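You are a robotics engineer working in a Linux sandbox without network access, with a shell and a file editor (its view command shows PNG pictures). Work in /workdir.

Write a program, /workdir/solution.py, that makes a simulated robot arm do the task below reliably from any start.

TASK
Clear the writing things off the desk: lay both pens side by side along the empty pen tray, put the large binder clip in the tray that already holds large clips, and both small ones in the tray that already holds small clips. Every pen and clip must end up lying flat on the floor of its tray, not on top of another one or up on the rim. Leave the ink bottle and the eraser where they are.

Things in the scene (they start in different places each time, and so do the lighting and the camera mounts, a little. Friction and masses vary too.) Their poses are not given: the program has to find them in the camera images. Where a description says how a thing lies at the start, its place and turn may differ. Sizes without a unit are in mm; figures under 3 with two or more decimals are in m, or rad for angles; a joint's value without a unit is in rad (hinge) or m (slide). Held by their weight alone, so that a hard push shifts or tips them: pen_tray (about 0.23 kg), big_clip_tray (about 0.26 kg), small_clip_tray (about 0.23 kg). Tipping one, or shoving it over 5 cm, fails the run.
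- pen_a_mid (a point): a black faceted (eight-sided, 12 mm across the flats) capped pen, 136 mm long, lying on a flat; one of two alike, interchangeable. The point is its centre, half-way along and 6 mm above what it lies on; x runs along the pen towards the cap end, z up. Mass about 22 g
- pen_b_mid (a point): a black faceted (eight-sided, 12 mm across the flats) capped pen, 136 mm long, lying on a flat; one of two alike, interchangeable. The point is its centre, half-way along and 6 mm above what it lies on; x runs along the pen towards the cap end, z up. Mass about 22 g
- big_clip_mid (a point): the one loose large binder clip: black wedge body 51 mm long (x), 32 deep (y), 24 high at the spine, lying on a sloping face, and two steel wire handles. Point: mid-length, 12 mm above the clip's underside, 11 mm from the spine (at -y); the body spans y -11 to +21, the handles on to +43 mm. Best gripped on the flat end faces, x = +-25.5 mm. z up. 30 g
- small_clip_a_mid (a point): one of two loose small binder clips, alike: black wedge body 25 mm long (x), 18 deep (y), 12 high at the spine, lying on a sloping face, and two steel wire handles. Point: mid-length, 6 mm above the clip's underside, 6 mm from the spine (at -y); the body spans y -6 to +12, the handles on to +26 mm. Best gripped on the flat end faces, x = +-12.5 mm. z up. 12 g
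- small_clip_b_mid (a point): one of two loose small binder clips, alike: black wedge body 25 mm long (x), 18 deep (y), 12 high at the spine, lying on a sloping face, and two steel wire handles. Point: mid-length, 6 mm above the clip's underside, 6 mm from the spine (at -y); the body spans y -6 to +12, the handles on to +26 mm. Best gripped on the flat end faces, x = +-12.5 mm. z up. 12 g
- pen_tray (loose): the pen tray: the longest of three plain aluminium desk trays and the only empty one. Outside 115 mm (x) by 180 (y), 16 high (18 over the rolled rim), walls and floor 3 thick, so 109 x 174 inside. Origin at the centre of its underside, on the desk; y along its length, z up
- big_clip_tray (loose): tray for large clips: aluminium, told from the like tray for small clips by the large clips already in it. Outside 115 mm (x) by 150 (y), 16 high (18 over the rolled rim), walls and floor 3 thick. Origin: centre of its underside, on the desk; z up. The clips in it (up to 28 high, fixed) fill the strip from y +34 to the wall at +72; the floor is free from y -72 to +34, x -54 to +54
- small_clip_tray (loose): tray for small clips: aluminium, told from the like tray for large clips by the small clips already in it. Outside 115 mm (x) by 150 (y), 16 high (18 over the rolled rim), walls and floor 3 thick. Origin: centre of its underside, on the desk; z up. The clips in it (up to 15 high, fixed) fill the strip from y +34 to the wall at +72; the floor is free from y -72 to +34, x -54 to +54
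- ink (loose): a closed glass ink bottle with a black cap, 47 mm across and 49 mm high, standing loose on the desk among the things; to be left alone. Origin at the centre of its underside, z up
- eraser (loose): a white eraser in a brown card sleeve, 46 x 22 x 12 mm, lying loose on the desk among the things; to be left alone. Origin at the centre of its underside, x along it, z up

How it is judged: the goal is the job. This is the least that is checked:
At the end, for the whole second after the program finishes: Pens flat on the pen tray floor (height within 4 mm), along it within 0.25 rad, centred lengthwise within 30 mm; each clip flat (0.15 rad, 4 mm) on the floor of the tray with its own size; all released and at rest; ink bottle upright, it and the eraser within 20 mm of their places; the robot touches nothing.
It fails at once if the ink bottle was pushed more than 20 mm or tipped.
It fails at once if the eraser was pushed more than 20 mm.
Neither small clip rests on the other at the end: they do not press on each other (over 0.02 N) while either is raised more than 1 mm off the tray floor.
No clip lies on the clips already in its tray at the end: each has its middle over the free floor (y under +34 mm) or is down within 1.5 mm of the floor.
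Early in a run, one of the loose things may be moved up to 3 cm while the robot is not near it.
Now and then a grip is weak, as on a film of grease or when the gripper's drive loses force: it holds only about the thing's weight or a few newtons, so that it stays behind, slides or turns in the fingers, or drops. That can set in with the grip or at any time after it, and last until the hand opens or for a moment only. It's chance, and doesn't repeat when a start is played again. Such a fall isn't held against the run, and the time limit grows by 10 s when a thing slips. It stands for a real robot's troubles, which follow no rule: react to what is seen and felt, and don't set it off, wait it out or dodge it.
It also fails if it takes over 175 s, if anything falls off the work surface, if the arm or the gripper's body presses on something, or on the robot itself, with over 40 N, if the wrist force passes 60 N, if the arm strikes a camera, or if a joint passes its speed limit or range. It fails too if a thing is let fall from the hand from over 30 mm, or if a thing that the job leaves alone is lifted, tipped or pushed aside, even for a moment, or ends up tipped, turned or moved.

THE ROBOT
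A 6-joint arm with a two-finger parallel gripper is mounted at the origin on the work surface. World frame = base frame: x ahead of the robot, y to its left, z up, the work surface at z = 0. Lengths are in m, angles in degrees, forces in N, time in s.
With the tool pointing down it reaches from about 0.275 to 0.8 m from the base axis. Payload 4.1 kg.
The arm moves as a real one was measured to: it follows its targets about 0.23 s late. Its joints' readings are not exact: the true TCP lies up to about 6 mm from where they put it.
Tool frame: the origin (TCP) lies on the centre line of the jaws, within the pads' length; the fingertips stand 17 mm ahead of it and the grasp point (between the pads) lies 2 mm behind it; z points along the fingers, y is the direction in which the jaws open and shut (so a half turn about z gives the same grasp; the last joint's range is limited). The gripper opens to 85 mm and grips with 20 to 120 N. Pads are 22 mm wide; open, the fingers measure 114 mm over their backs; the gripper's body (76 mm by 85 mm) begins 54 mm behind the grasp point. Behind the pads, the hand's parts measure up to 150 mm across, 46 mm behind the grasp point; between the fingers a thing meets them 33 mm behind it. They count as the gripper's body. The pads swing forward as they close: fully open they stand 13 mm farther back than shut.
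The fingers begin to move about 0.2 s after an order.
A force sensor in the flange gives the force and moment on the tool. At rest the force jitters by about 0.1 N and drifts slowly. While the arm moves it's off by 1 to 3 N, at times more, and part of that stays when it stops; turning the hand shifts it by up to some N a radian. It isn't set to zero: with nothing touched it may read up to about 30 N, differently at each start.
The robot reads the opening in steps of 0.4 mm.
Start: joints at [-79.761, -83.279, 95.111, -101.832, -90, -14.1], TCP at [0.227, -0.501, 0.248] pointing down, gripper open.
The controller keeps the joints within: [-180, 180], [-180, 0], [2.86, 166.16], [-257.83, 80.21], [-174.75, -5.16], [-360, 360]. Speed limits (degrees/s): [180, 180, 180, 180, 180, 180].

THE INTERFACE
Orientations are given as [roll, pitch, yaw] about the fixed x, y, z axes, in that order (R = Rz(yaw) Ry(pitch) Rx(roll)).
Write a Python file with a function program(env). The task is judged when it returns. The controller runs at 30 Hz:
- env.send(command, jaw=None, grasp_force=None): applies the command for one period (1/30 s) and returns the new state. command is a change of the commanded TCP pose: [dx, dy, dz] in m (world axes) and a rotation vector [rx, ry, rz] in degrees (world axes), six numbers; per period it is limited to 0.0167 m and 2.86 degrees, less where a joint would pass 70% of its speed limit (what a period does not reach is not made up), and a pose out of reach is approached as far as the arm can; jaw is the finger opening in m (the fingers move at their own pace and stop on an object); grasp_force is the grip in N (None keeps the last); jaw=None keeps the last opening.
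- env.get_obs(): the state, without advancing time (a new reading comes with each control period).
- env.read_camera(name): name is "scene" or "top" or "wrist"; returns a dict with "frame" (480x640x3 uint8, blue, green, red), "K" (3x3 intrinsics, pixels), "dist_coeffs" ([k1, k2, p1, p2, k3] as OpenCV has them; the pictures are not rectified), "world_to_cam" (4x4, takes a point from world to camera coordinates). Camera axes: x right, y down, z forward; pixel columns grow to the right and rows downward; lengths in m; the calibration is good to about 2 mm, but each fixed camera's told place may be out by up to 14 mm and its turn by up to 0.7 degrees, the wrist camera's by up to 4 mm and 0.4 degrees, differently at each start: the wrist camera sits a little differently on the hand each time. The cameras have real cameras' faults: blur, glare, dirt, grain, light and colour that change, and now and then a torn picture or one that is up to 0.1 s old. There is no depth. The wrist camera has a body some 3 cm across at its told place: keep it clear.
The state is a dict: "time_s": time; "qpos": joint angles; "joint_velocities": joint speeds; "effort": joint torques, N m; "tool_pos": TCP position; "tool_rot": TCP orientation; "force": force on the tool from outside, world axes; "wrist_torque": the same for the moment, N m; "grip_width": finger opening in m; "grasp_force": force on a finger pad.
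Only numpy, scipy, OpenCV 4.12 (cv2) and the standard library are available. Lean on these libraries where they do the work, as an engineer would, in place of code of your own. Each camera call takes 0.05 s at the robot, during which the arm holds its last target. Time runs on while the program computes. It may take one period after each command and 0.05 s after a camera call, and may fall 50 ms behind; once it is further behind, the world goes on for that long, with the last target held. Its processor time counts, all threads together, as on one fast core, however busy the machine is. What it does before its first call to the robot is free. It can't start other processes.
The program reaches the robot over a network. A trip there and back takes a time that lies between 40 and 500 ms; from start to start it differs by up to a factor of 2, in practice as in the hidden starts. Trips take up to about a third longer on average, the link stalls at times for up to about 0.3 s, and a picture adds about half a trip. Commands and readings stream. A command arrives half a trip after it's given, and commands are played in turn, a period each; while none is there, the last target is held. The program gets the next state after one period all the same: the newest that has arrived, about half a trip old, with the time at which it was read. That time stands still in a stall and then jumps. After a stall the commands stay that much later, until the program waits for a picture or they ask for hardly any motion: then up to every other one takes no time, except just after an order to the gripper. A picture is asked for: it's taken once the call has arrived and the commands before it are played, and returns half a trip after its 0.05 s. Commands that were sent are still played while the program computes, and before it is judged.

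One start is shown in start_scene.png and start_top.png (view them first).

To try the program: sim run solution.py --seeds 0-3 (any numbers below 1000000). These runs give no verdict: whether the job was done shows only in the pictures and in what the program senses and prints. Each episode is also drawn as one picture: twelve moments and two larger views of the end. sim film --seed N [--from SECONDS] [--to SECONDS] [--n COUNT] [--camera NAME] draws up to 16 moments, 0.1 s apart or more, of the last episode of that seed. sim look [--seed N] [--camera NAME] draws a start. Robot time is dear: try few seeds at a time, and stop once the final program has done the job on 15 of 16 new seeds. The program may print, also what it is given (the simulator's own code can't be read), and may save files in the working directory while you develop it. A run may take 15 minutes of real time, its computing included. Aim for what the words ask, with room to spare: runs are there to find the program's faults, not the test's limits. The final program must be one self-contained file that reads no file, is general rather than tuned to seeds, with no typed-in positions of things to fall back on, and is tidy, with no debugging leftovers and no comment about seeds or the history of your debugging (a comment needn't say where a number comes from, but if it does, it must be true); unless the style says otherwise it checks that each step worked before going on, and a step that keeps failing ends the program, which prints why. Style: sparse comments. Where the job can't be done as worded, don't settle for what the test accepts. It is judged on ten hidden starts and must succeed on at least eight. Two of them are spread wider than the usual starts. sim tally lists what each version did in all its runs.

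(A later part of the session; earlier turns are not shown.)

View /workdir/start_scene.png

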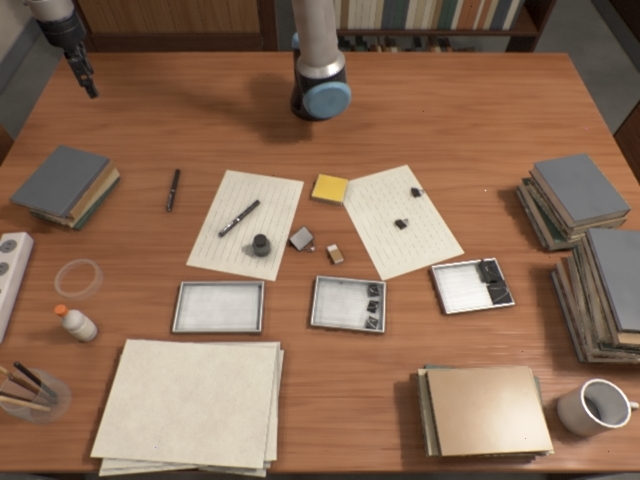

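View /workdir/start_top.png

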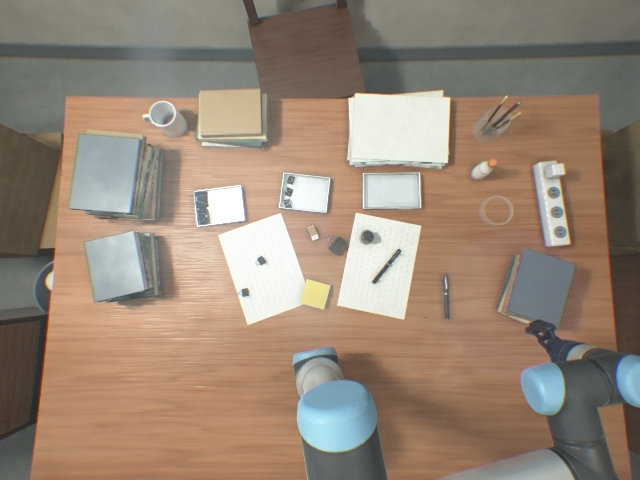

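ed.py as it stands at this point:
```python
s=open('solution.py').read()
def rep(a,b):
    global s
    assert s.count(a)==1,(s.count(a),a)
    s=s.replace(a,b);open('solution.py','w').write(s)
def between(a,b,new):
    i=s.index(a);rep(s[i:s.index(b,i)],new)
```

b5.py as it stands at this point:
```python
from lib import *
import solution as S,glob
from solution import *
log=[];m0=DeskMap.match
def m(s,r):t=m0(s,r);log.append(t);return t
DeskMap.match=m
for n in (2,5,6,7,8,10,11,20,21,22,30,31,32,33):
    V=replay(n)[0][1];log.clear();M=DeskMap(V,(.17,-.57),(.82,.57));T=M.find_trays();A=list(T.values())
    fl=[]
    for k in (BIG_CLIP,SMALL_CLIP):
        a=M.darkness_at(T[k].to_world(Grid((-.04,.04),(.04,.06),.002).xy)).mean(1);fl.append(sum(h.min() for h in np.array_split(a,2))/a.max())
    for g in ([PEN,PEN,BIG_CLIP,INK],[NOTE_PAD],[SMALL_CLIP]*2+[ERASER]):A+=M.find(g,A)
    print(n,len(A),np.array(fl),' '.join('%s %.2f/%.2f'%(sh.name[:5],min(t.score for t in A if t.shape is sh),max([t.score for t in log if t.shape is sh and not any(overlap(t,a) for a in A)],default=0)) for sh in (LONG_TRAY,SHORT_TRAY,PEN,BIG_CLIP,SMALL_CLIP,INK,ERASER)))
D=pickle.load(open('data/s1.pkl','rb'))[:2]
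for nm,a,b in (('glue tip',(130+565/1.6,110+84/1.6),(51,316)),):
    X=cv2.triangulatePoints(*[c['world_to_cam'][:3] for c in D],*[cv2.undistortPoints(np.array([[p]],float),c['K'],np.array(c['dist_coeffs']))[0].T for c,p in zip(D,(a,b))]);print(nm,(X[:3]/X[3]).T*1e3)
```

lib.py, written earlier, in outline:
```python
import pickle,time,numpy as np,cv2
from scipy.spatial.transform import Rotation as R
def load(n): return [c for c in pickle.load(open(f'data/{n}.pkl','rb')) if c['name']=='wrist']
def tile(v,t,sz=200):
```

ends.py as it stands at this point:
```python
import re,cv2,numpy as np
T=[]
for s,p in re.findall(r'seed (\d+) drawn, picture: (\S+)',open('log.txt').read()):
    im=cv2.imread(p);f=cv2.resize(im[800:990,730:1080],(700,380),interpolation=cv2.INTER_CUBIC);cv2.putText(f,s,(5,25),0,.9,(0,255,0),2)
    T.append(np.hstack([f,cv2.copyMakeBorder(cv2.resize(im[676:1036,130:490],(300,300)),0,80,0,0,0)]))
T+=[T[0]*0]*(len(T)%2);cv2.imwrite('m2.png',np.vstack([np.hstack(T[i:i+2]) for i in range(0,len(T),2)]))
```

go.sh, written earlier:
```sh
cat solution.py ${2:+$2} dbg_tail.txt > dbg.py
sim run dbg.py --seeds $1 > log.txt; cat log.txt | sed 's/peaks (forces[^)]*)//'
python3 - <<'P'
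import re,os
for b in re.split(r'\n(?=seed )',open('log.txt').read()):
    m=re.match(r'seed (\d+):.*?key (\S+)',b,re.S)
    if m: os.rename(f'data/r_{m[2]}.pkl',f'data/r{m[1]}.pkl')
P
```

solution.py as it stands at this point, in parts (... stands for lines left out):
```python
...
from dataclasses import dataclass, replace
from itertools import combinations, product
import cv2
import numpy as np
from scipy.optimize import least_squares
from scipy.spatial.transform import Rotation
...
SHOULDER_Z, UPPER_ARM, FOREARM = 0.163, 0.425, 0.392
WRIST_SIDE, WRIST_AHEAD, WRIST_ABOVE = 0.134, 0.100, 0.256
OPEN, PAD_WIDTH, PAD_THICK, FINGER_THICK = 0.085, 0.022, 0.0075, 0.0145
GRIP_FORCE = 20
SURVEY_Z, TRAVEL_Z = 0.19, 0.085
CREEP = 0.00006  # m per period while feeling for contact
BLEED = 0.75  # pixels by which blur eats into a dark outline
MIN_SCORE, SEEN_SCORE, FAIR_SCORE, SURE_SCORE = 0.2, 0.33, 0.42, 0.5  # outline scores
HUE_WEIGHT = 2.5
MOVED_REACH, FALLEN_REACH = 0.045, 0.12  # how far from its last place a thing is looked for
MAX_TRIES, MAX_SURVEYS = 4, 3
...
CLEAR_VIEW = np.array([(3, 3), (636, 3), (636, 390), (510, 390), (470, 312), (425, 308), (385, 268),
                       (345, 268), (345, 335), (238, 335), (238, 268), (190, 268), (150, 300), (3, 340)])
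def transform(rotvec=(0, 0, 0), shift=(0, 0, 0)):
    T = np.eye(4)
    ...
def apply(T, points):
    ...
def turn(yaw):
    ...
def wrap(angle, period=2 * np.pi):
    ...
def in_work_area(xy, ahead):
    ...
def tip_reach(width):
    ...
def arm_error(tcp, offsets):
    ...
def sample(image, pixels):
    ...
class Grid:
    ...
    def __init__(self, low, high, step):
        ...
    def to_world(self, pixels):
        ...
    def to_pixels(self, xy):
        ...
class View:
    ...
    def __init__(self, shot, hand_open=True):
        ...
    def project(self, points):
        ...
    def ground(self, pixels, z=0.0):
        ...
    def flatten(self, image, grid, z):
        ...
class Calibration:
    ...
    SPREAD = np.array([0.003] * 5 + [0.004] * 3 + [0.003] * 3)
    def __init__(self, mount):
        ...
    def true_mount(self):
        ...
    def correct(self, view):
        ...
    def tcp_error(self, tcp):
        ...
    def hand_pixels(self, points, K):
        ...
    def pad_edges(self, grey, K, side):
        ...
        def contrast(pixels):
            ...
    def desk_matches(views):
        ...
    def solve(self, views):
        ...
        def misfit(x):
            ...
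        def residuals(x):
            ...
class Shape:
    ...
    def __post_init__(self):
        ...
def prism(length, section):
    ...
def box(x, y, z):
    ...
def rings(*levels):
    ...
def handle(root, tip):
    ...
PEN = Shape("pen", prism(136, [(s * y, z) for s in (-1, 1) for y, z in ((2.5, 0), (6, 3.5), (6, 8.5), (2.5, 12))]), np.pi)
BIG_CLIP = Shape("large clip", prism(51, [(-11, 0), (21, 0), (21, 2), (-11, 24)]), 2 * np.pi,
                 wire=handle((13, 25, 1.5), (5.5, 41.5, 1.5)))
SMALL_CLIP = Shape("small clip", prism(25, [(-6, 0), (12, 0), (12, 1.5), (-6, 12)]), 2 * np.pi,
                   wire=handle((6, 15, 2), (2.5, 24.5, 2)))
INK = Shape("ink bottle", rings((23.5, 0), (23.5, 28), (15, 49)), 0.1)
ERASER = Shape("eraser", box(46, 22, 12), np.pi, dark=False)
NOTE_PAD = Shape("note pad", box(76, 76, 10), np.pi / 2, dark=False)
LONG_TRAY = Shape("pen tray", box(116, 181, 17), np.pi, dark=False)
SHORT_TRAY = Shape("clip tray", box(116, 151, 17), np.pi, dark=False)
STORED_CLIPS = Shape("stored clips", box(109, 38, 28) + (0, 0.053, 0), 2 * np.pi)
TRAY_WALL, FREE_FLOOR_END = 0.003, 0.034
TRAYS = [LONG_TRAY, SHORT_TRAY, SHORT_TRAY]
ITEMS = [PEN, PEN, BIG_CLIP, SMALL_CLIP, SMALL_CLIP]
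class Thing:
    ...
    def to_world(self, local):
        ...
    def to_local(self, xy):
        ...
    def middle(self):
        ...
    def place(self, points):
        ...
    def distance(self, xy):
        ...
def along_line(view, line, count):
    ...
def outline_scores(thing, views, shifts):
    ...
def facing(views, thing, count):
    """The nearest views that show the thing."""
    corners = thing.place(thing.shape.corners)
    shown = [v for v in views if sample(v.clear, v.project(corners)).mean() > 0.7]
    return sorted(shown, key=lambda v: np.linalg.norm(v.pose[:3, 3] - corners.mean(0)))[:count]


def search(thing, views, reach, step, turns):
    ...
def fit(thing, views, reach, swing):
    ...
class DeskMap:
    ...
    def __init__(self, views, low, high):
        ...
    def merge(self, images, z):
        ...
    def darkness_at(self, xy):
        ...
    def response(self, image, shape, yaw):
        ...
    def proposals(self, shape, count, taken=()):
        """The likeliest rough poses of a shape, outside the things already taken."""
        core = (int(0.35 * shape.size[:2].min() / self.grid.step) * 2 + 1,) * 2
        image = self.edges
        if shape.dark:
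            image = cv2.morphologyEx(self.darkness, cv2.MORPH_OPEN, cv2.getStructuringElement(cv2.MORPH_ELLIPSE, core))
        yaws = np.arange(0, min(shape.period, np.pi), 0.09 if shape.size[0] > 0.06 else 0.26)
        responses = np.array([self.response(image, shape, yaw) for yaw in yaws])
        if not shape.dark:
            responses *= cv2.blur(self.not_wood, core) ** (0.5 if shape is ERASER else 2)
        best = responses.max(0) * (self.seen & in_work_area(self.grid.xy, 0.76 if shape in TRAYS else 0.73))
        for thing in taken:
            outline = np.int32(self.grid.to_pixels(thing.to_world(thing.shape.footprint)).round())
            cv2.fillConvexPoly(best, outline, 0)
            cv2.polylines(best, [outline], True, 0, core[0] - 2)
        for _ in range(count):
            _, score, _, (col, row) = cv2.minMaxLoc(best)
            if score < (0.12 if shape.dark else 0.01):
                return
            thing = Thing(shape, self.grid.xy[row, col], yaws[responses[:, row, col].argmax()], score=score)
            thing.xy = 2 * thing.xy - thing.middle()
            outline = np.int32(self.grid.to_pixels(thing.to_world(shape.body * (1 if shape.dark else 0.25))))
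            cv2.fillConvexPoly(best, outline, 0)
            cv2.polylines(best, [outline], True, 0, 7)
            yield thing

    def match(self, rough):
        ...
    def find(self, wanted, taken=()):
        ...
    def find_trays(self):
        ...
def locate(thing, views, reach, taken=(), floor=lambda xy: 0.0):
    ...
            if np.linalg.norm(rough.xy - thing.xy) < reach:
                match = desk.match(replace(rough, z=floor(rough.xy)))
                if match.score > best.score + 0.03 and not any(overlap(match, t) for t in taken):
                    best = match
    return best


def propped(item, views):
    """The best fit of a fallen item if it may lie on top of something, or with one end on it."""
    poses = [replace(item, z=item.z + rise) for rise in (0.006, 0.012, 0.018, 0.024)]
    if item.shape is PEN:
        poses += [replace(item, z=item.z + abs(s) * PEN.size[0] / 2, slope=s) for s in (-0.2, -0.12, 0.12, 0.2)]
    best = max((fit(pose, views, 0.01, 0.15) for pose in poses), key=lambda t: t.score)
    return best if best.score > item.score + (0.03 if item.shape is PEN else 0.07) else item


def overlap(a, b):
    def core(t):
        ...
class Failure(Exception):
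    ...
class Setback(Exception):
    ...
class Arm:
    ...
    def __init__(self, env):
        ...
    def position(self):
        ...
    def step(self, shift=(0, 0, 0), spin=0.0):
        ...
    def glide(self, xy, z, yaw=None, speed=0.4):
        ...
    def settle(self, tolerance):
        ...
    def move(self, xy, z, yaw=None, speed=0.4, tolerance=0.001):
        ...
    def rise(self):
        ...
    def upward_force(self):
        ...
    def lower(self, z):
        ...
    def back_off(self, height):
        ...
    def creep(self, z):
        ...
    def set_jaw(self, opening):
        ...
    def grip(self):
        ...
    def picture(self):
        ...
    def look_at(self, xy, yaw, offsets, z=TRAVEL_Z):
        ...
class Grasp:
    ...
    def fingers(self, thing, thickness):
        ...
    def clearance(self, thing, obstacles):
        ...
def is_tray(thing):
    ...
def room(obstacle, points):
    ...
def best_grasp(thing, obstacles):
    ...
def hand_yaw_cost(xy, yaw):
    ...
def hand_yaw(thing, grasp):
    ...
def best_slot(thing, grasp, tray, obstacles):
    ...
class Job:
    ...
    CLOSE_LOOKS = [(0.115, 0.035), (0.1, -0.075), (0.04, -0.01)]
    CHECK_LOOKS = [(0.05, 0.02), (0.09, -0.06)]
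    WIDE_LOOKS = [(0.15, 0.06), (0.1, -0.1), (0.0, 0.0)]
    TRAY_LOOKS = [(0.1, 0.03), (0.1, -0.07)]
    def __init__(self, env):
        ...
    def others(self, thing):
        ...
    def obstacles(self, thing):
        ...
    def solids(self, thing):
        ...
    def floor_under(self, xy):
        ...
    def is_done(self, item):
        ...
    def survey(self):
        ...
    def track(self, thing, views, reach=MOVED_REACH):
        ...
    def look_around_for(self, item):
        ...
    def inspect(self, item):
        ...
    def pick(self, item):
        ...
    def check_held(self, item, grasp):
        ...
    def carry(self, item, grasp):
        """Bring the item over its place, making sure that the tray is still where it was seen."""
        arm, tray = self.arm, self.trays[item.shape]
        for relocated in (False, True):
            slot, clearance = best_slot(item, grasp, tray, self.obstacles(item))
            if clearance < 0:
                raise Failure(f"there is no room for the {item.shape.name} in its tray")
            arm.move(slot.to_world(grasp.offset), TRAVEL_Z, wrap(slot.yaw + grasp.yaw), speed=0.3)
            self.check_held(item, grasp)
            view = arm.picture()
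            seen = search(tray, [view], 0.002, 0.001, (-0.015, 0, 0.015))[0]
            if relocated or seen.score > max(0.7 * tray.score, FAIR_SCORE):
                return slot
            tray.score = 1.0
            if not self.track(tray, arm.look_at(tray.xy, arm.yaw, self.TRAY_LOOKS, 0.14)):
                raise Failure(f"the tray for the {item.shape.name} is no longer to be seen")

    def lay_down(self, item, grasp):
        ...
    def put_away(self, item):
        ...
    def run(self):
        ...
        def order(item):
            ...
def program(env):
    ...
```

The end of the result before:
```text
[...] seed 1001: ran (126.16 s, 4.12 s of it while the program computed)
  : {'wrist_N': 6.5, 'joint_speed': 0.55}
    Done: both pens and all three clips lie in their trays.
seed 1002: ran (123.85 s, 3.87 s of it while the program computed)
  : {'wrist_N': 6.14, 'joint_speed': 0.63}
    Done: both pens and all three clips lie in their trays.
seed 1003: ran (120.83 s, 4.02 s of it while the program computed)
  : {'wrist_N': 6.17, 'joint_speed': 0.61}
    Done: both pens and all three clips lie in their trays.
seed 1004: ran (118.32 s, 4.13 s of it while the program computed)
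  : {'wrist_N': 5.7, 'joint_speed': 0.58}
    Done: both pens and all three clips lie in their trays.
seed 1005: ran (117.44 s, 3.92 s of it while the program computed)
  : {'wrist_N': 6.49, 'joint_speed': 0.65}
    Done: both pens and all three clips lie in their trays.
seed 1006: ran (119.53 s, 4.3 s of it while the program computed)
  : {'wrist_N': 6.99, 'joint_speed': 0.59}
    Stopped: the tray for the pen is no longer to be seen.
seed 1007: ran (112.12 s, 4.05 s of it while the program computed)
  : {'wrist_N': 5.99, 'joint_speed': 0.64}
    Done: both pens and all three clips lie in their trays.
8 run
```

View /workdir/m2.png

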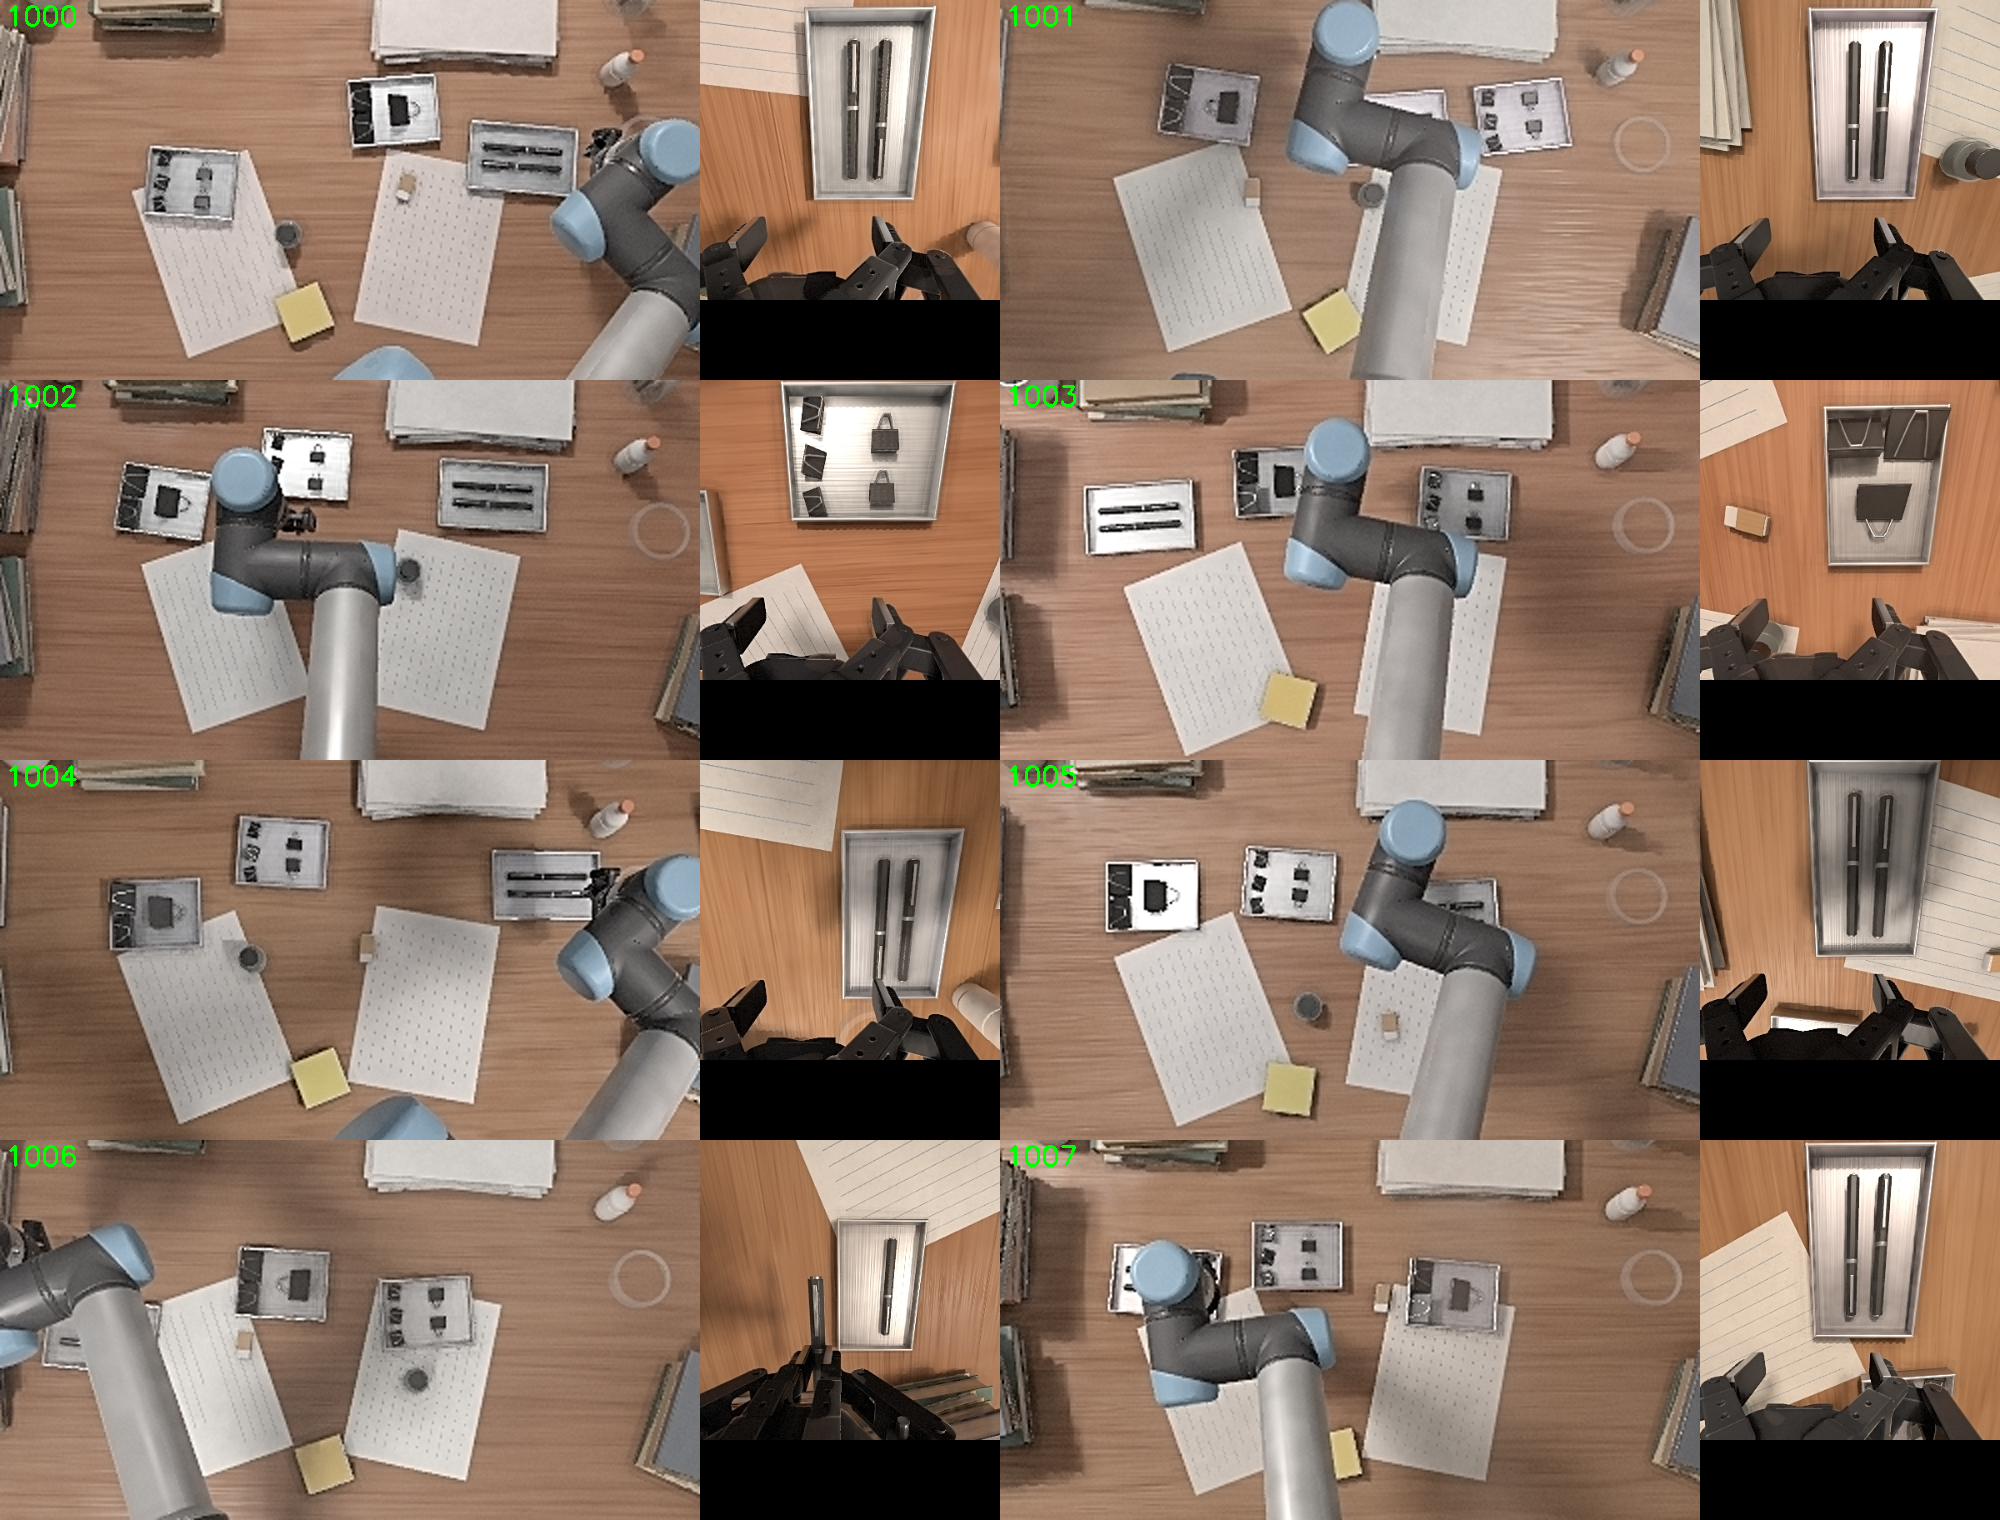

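```bash
cd /workdir; python3 - <<'E'
from ed import *
rep('''    """The nearest views that show the thing."""
    corners = thing.place(thing.shape.corners)
    shown = [v for v in views if sample(v.clear, v.project(corners)).mean() > 0.7]
''','''    """The nearest views that show the thing; those that show only half of it if there are too few."""
    corners = thing.place(thing.shape.corners)
    share = {v: sample(v.clear, v.project(corners)).mean() for v in views}
    shown = [v for v in views if share[v] > 0.7]
    if len(shown) < 2:
        shown = [v for v in views if share[v] > 0.45]
''')
rep("arm.look_at(tray.xy, arm.yaw, self.TRAY_LOOKS","arm.look_at(tray.xy, 0.0, self.TRAY_LOOKS")
E
OMP_NUM_THREADS=1 python3 b5.py; bash go.sh 1006,2
cat > b6.py <<'E'
from lib import *
from solution import *
for n in (1006,2,5,6,8,10,11,20,21,22,33):
    E=replay(n);o=[]
    for e in E:
        if e[0]=='hover':
            t=min((t for t in E[0][2] if is_tray(t)),key=lambda t:np.linalg.norm(t.xy-e[2].xy))
            f=lambda d:search(replace(t,xy=t.xy+d),e[1],.002,.001,(-.015,0,.015))[0].score
            o.append('%.2f/%.2f(%.2f)'%(f(0),max(f(turn(a)@(.018,0)) for a in np.arange(12)*np.pi/6),max(.7*t.score,.42)))
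    print(n,*o)
E
python3 b6.py
```

```text
2 11 [1.33 0.64] pen t 0.57/0.00 clip  0.59/0.00 pen 0.58/0.34 large 0.42/0.00 small 0.57/0.00 ink b 0.53/0.00 erase 0.53/0.36
5 11 [1.79 0.53] pen t 0.74/0.00 clip  0.75/0.00 pen 0.70/0.29 large 0.68/0.00 small 0.74/0.37 ink b 0.62/0.00 erase 0.56/0.36
6 11 [1.42 0.87] pen t 0.55/0.00 clip  0.60/0.00 pen 0.57/0.00 large 0.53/0.00 small 0.47/0.00 ink b 0.51/0.00 erase 0.48/0.19
7 11 [1.52 0.73] pen t 0.65/0.00 clip  0.69/0.00 pen 0.70/0.00 large 0.54/0.00 small 0.55/0.00 ink b 0.53/0.00 erase 0.47/0.34
8 11 [1.73 0.64] pen t 0.69/0.00 clip  0.64/0.00 pen 0.67/0.19 large 0.56/0.00 small 0.54/0.36 ink b 0.42/0.00 erase 0.53/0.31
10 11 [1.72 1.04] pen t 0.70/0.00 clip  0.66/0.00 pen 0.66/0.20 large 0.83/0.00 small 0.53/0.36 ink b 0.58/0.00 erase 0.52/0.23
11 11 [1.45 0.87] pen t 0.64/0.00 clip  0.67/0.00 pen 0.67/0.24 large 0.82/0.00 small 0.62/0.35 ink b 0.58/0.00 erase 0.65/0.28
20 11 [1.73 0.9 ] pen t 0.72/0.00 clip  0.70/0.00 pen 0.72/0.00 large 0.68/0.00 small 0.63/0.39 ink b 0.65/0.00 erase 0.50/0.30
21 11 [1.84 0.59] pen t 0.72/0.00 clip  0.72/0.00 pen 0.58/0.00 large 0.63/0.00 small 0.64/0.00 ink b 0.61/0.00 erase 0.53/0.26
22 11 [1.86 0.8 ] pen t 0.71/0.00 clip  0.64/0.00 pen 0.66/0.00 large 0.76/0.00 small 0.75/0.25 ink b 0.64/0.00 erase 0.67/0.32
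30 11 [1.34 0.38] pen t 0.67/0.00 clip  0.64/0.00 pen 0.72/0.41 large 0.68/0.00 small 0.75/0.00 ink b 0.64/0.00 erase 0.51/0.21
31 11 [1.5  0.64] pen t 0.70/0.00 clip  0.67/0.00 pen 0.66/0.26 large 0.75/0.00 small 0.63/0.49 ink b 0.65/0.15 erase 0.60/0.43
32 11 [1.3 0. ] pen t 0.71/0.00 clip  0.67/0.00 pen 0.73/0.43 large 0.64/0.00 small 0.66/0.00 ink b 0.49/0.00 erase 0.64/0.27
33 11 [1.76 0.87] pen t 0.63/0.00 clip  0.71/0.00 pen 0.72/0.25 large 0.75/0.00 small 0.70/0.23 ink b 0.45/0.00 erase 0.64/0.23
glue tip [[ 719.48 -471.97   85.01]]
seed 1006: ran (133.92 s, 4.47 s of it while the program computed)
  : {'wrist_N': 7.76, 'joint_speed': 0.58}
  printed:
    key -0.03424
      26.0 survey pen tray [490.2 367.5] 176 z0 s0.65; clip tray [ 547.6 -163.7] 5 z0 s0.57; clip tray [582.5  75.1] -3 z0 s0.67; pen [ 341.2 -313.4] 124 z0 s0.68; pen [ 367.2 -224.8] 104 z0 s0.71; large clip [371.5 310.4] 78 z0 s0.62; small clip [405.7 194.5] 88 z0 s0.69; small clip [475.1  21.8] 39 z0 s0.68; ink bottle [ 425.1 -145.7] -5 z0 s0.34; note pad [287.2   0.3] 21 z0 s0.50; eraser [497.3 133.8] 176 z0 s0.49
        30.8 track True large clip [371.5 310. ] 78 z0 s0.65 moved 0.4 mm 0 deg
        34.7 pick w 50.6 open 67 clear 38.2 [0. 0.]
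        40.5 creep 2.0 to 0.6
        44.4 track True large clip [581.2  40.9] -4 z3 s0.68 moved 0.3 mm -1 deg
    44 s: a large clip lies in its tray
        49.6 track True small clip [474.1  21.9] 34 z0 s0.64 moved 1.0 mm -5 deg
        53.6 pick w 24.1 open 41 clear 12.7 [0. 0.]
        58.8 track True clip tray [ 542.  -168.2] 5 z0 s0.54 moved 7.2 mm -0 deg
        63.8 creep 2.0 to 0.5
        67.7 track True small clip [ 529.9 -188.3] 97 z3 s0.78 moved 1.0 mm 2 deg
    67 s: a small clip lies in its tray
        73.1 track True pen [ 366.2 -225.1] 104 z0 s0.65 moved 1.0 mm -0 deg
        73.1 track False ink bottle [ 425.1 -145.7] -5 z0 s0.34 moved 0.0 mm 0 deg
        77.2 pick w 11.1 open 28 clear 39.0 [0. 0.]
        83.9 creep 2.0 to 0.4
        87.8 track True pen [475.3 368.8] 85 z3 s0.57 moved 0.2 mm -0 deg
    88 s: a pen lies in its tray
        93.3 track True small clip [404.3 193.8] 84 z0 s0.59 moved 1.6 mm -4 deg
        97.3 pick w 24.1 open 41 clear 54.1 [0. 0.]
        108.4 creep 2.0 to 0.5
        112.5 track True small clip [ 577.3 -184.2] 96 z3 s0.72 moved 0.6 mm 2 deg
    112 s: a small clip lies in its tray
        117.7 track True pen [ 339.9 -313.3] 123 z0 s0.55 moved 1.3 mm -0 deg
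        121.6 pick w 11.1 open 28 clear 134.4 [0. 0.]
        128.5 creep 2.0 to 0.5
        132.4 track True pen [505.2 366.7] 86 z3 s0.61 moved 0.4 mm 0 deg
    132 s: a pen lies in its tray
    Done: both pens and all three clips lie in their trays.
seed 2: ran (123.77 s, 4.58 s of it while the program computed)
  : {'wrist_N': 6.54, 'joint_speed': 0.62}
  printed:
    key -0.02060
      25.3 survey pen tray [475.8 394.3] 173 z0 s0.60; clip tray [ 535.3 -176. ] -7 z0 s0.52; clip tray [693.  100.5] -8 z0 s0.65; pen [484.5  11. ] 5 z0 s0.59; pen [ 407.6 -288. ] 176 z0 s0.61; large clip [506.1 167.9] -13 z0 s0.58; small clip [ 397.9 -162.4] 171 z0 s0.77; small clip [326.8 400. ] -24 z0 s0.54; ink bottle [509.  86.] 2 z0 s0.56; note pad [346.   -8.3] 96 z0 s0.47; eraser [559.6 -41.9] 20 z0 s0.58
        31.3 track True small clip [326.3 401.1] -17 z0 s0.53 moved 1.2 mm 7 deg
        35.1 pick w 24.1 open 41 clear 54.3 [0. 0.]
        41.7 creep 2.0 to 0.5
        45.7 track True small clip [ 519.1 -193.3] 82 z3 s0.50 moved 0.6 mm -2 deg
    45 s: a small clip lies in its tray
        51.1 track True small clip [ 397.4 -161.7] 169 z0 s0.57 moved 0.9 mm -2 deg
        54.9 pick w 24.1 open 41 clear 44.4 [0. 0.]
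        60.4 creep 2.0 to 0.5
        64.3 track True small clip [ 566.5 -199.1] 83 z3 s0.53 moved 0.6 mm 0 deg
    64 s: a small clip lies in its tray
        69.0 track True pen [484.1  11.6] 5 z0 s0.58 moved 0.7 mm -0 deg
        72.8 pick w 11.1 open 28 clear 24.6 [0. 0.]
        78.7 creep 2.0 to 0.4
        82.5 track True pen [460.6 398.1] -97 z3 s0.60 moved 2.1 mm 0 deg
    82 s: a pen lies in its tray
        89.0 track True large clip [505.9 170. ] -14 z0 s0.44 moved 2.1 mm -1 deg
        92.9 pick w 50.6 open 67 clear 47.3 [0. 0.]
        98.1 creep 2.0 to 0.6
        102.1 track True large clip [689.   67.4] -9 z3 s0.40 moved 1.0 mm -1 deg
    102 s: a large clip lies in its tray
        107.6 track True pen [ 407.4 -287.9] 178 z0 s0.50 moved 0.2 mm 2 deg
        107.7 track True clip tray [ 536.9 -179.8] -6 z0 s0.40 moved 4.1 mm 1 deg
        111.6 pick w 11.1 open 28 clear 52.7 [0. 0.]
        118.6 creep 2.0 to 0.4
        122.3 track True pen [490.4 395. ] 83 z3 s0.58 moved 2.5 mm -0 deg
    122 s: a pen lies in its tray
    Done: both pens and all three clips lie in their trays.
seed 2 drawn, picture: /workdir/pics/film_47_2.png
seed 1006 drawn, picture: /workdir/pics/film_47_1006.png
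2 run
1006 0.72/0.40(0.47) 0.34/0.40(0.42) 0.49/0.28(0.46) 0.27/0.54(0.42) 0.47/0.27(0.46)
2 0.64/0.45(0.42) 0.51/0.51(0.42) 0.55/0.28(0.42) 0.64/0.31(0.46) 0.49/0.29(0.42)
5 0.77/0.49(0.56) 0.73/0.35(0.55) 0.76/0.57(0.56) 0.79/0.46(0.56) 0.77/0.44(0.56)
6 0.23/0.46(0.42) 0.41/0.68(0.42) 0.65/0.35(0.45) 0.61/0.31(0.51) 0.44/0.42(0.51)
8 0.53/0.38(0.48) 0.55/0.48(0.48) 0.74/0.33(0.53) 0.73/0.37(0.53) 0.70/0.37(0.52)
10 0.68/0.41(0.48) 0.68/0.42(0.47) 0.72/0.28(0.54) 0.72/0.29(0.54) 0.70/0.55(0.48)
11 0.50/0.37(0.45) 0.72/0.41(0.53) 0.70/0.40(0.53) 0.72/0.35(0.42) 0.47/0.37(0.42)
20 0.71/0.40(0.54) 0.75/0.47(0.52) 0.76/0.42(0.52) 0.72/0.47(0.57) 0.73/0.46(0.57)
21 0.76/0.43(0.54) 0.73/0.52(0.57) 0.73/0.34(0.57) 0.75/0.50(0.54) 0.74/0.44(0.53)
22 0.74/0.46(0.56) 0.75/0.39(0.56) 0.77/0.37(0.52) 0.66/0.37(0.52) 0.68/0.40(0.46)
33 0.58/0.31(0.44) 0.75/0.35(0.50) 0.56/0.35(0.44) 0.72/0.48(0.50) 0.73/0.48(0.51)
```

```bash
cd /workdir; cat > b7.py <<'E'
from lib import *
from solution import *
E=replay(1006);T=[]
for t in E[0][2]:
    if t.shape is INK or t is E[0][2][1]: T+=[tile(v,t,310) for v in facing(E[0][1],t,6)]
for e in E:
    if e[0]=='track' and e[2].shape not in ITEMS: T+=[tile(v,e[2],310) for v in e[1]]
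T+=[T[0]*0]*(-len(T)%6);cv2.imwrite('m.png',np.vstack([np.hstack(T[i:i+6]) for i in range(0,len(T),6)]))
E
python3 b7.py
```

View /workdir/m.png

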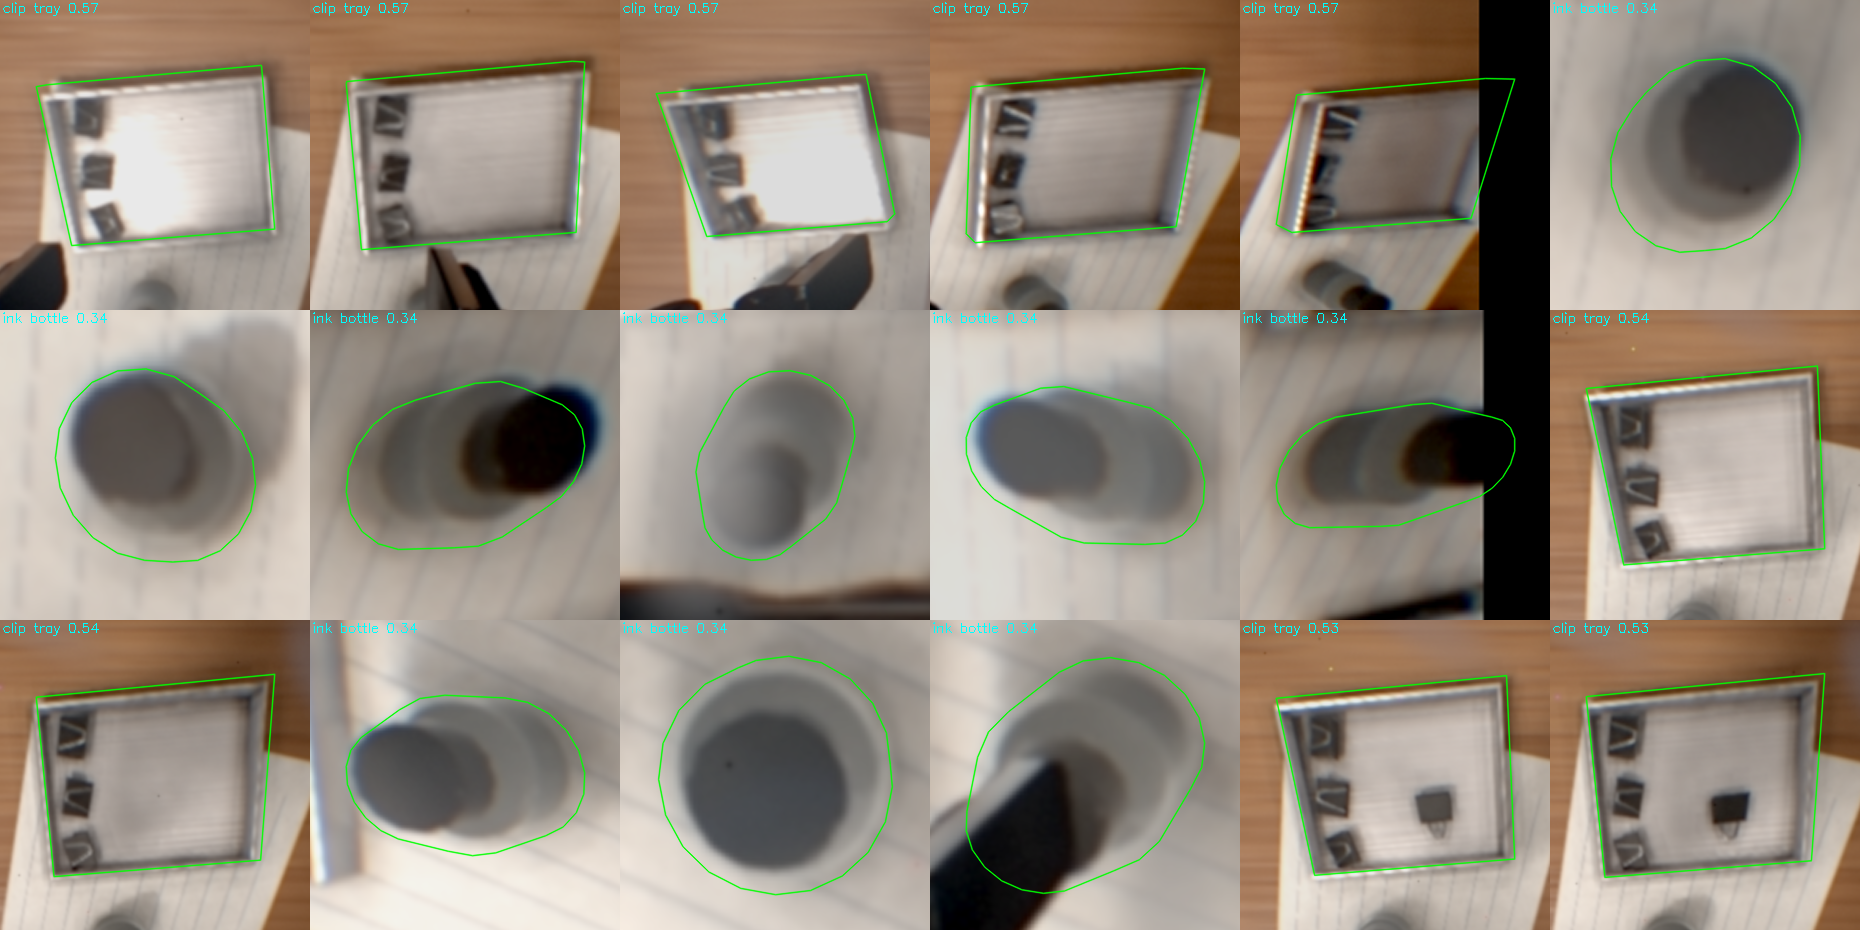

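```bash
cd /workdir; python3 - <<'E'
from ed import *
between("            view = arm.picture()\n","                return slot",'''            if relocated or still_there(tray, arm.picture()):
''')
rep("def propped(",'''def still_there(tray, view):
    """Whether the visible part of a tray fits well where it was, and no better anywhere near."""
    here = search(tray, [view], 0.003, 0.001, (-0.015, 0, 0.015))[0]
    best = search(tray, [view], 0.032, 0.002, [0])[0]
    elsewhere = best.score > here.score and np.linalg.norm(best.xy - tray.xy) > 0.007
    return here.score > max(0.7 * tray.score, FAIR_SCORE) and not elsewhere


def propped(''')
rep("            responses *= cv2.blur(self.not_wood, core) ** (0.5 if shape is ERASER else 2)\n","            responses *= cv2.blur(self.not_wood, core) ** (0.5 if shape is ERASER else 2)\n")
E
grep -n -i -E 'dbg|seed|pickle|open\(' solution.py; awk 'length>120{print FNR": "length}' solution.py; sed -n 1,26p solution.py; md5sum solution.py
sim run solution.py --seeds 2000-2007 > log.txt; sed 's/peaks (forces[^)]*)//' log.txt | grep -v -e 'lies in its' -e drawn -e printed; python3 ends.py
```

View /workdir/m2.png

```text
206: 121
272: 122
"""Clear the pens and binder clips off the desk into their trays."""
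from dataclasses import dataclass, replace
from itertools import combinations, product

import cv2
import numpy as np
from scipy.optimize import least_squares
from scipy.spatial.transform import Rotation

cv2.setNumThreads(1)

# Arm and hand, m.
SHOULDER_Z, UPPER_ARM, FOREARM = 0.163, 0.425, 0.392
WRIST_SIDE, WRIST_AHEAD, WRIST_ABOVE = 0.134, 0.100, 0.256
OPEN, PAD_WIDTH, PAD_THICK, FINGER_THICK = 0.085, 0.022, 0.0075, 0.0145
GRIP_FORCE = 20
SURVEY_Z, TRAVEL_Z = 0.19, 0.085
CREEP = 0.00006  # m per period while feeling for contact
BLEED = 0.75  # pixels by which blur eats into a dark outline
MIN_SCORE, SEEN_SCORE, FAIR_SCORE, SURE_SCORE = 0.2, 0.33, 0.42, 0.5  # outline scores
HUE_WEIGHT = 2.5
MOVED_REACH, FALLEN_REACH = 0.045, 0.12  # how far from its last place a thing is looked for
MAX_TRIES, MAX_SURVEYS = 4, 3
# The part of the wrist picture that the open hand does not hide.
CLEAR_VIEW = np.array([(3, 3), (636, 3), (636, 390), (510, 390), (470, 312), (425, 308), (385, 268),
                       (345, 268), (345, 335), (238, 335), (238, 268), (190, 268), (150, 300), (3, 340)])
568f366513bdde07d4f5eb01036c68fb  solution.py
seed 2000: ran (163.57 s, 7.13 s of it while the program computed)
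  : {'wrist_N': 5.29, 'joint_speed': 0.66}
    52 s: the small clip slipped out of the fingers
    Done: both pens and all three clips lie in their trays.
seed 2001: ran (116.28 s, 4.21 s of it while the program computed)
  : {'wrist_N': 30.62, 'joint_speed': 0.65}
    Done: both pens and all three clips lie in their trays.
seed 2002: ran (126.23 s, 4.39 s of it while the program computed)
  : {'wrist_N': 18.9, 'joint_speed': 0.56}
    33 s: the small clip slipped out of the fingers
    Done: both pens and all three clips lie in their trays.
seed 2003: ran (127.86 s, 4.07 s of it while the program computed)
  : {'wrist_N': 8.92, 'joint_speed': 0.61}
    Done: both pens and all three clips lie in their trays.
seed 2004: ran (130.89 s, 4.44 s of it while the program computed)
  : {'wrist_N': 6.22, 'joint_speed': 0.66}
    34 s: the pen slipped out of the fingers
    Done: both pens and all three clips lie in their trays.
seed 2005: ran (125.27 s, 4.02 s of it while the program computed)
  : {'wrist_N': 7.14, 'joint_speed': 0.6}
    Done: both pens and all three clips lie in their trays.
seed 2006: ran (157.67 s, 6.17 s of it while the program computed)
  : {'wrist_N': 5.12, 'joint_speed': 0.65}
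    81 s: what was taken for a large clip is none
    129 s: the fingers closed to 46 mm on the large clip
    138 s: the fingers closed to 46 mm on the large clip
    146 s: the fingers closed to 46 mm on the large clip
    155 s: the fingers closed to 45 mm on the large clip
    Stopped: a large clip could not be put away in 4 tries.
seed 2007: ran (124.3 s, 3.95 s of it while the program computed)
  : {'wrist_N': 6.04, 'joint_speed': 0.48}
    Done: both pens and all three clips lie in their trays.
8 run
```

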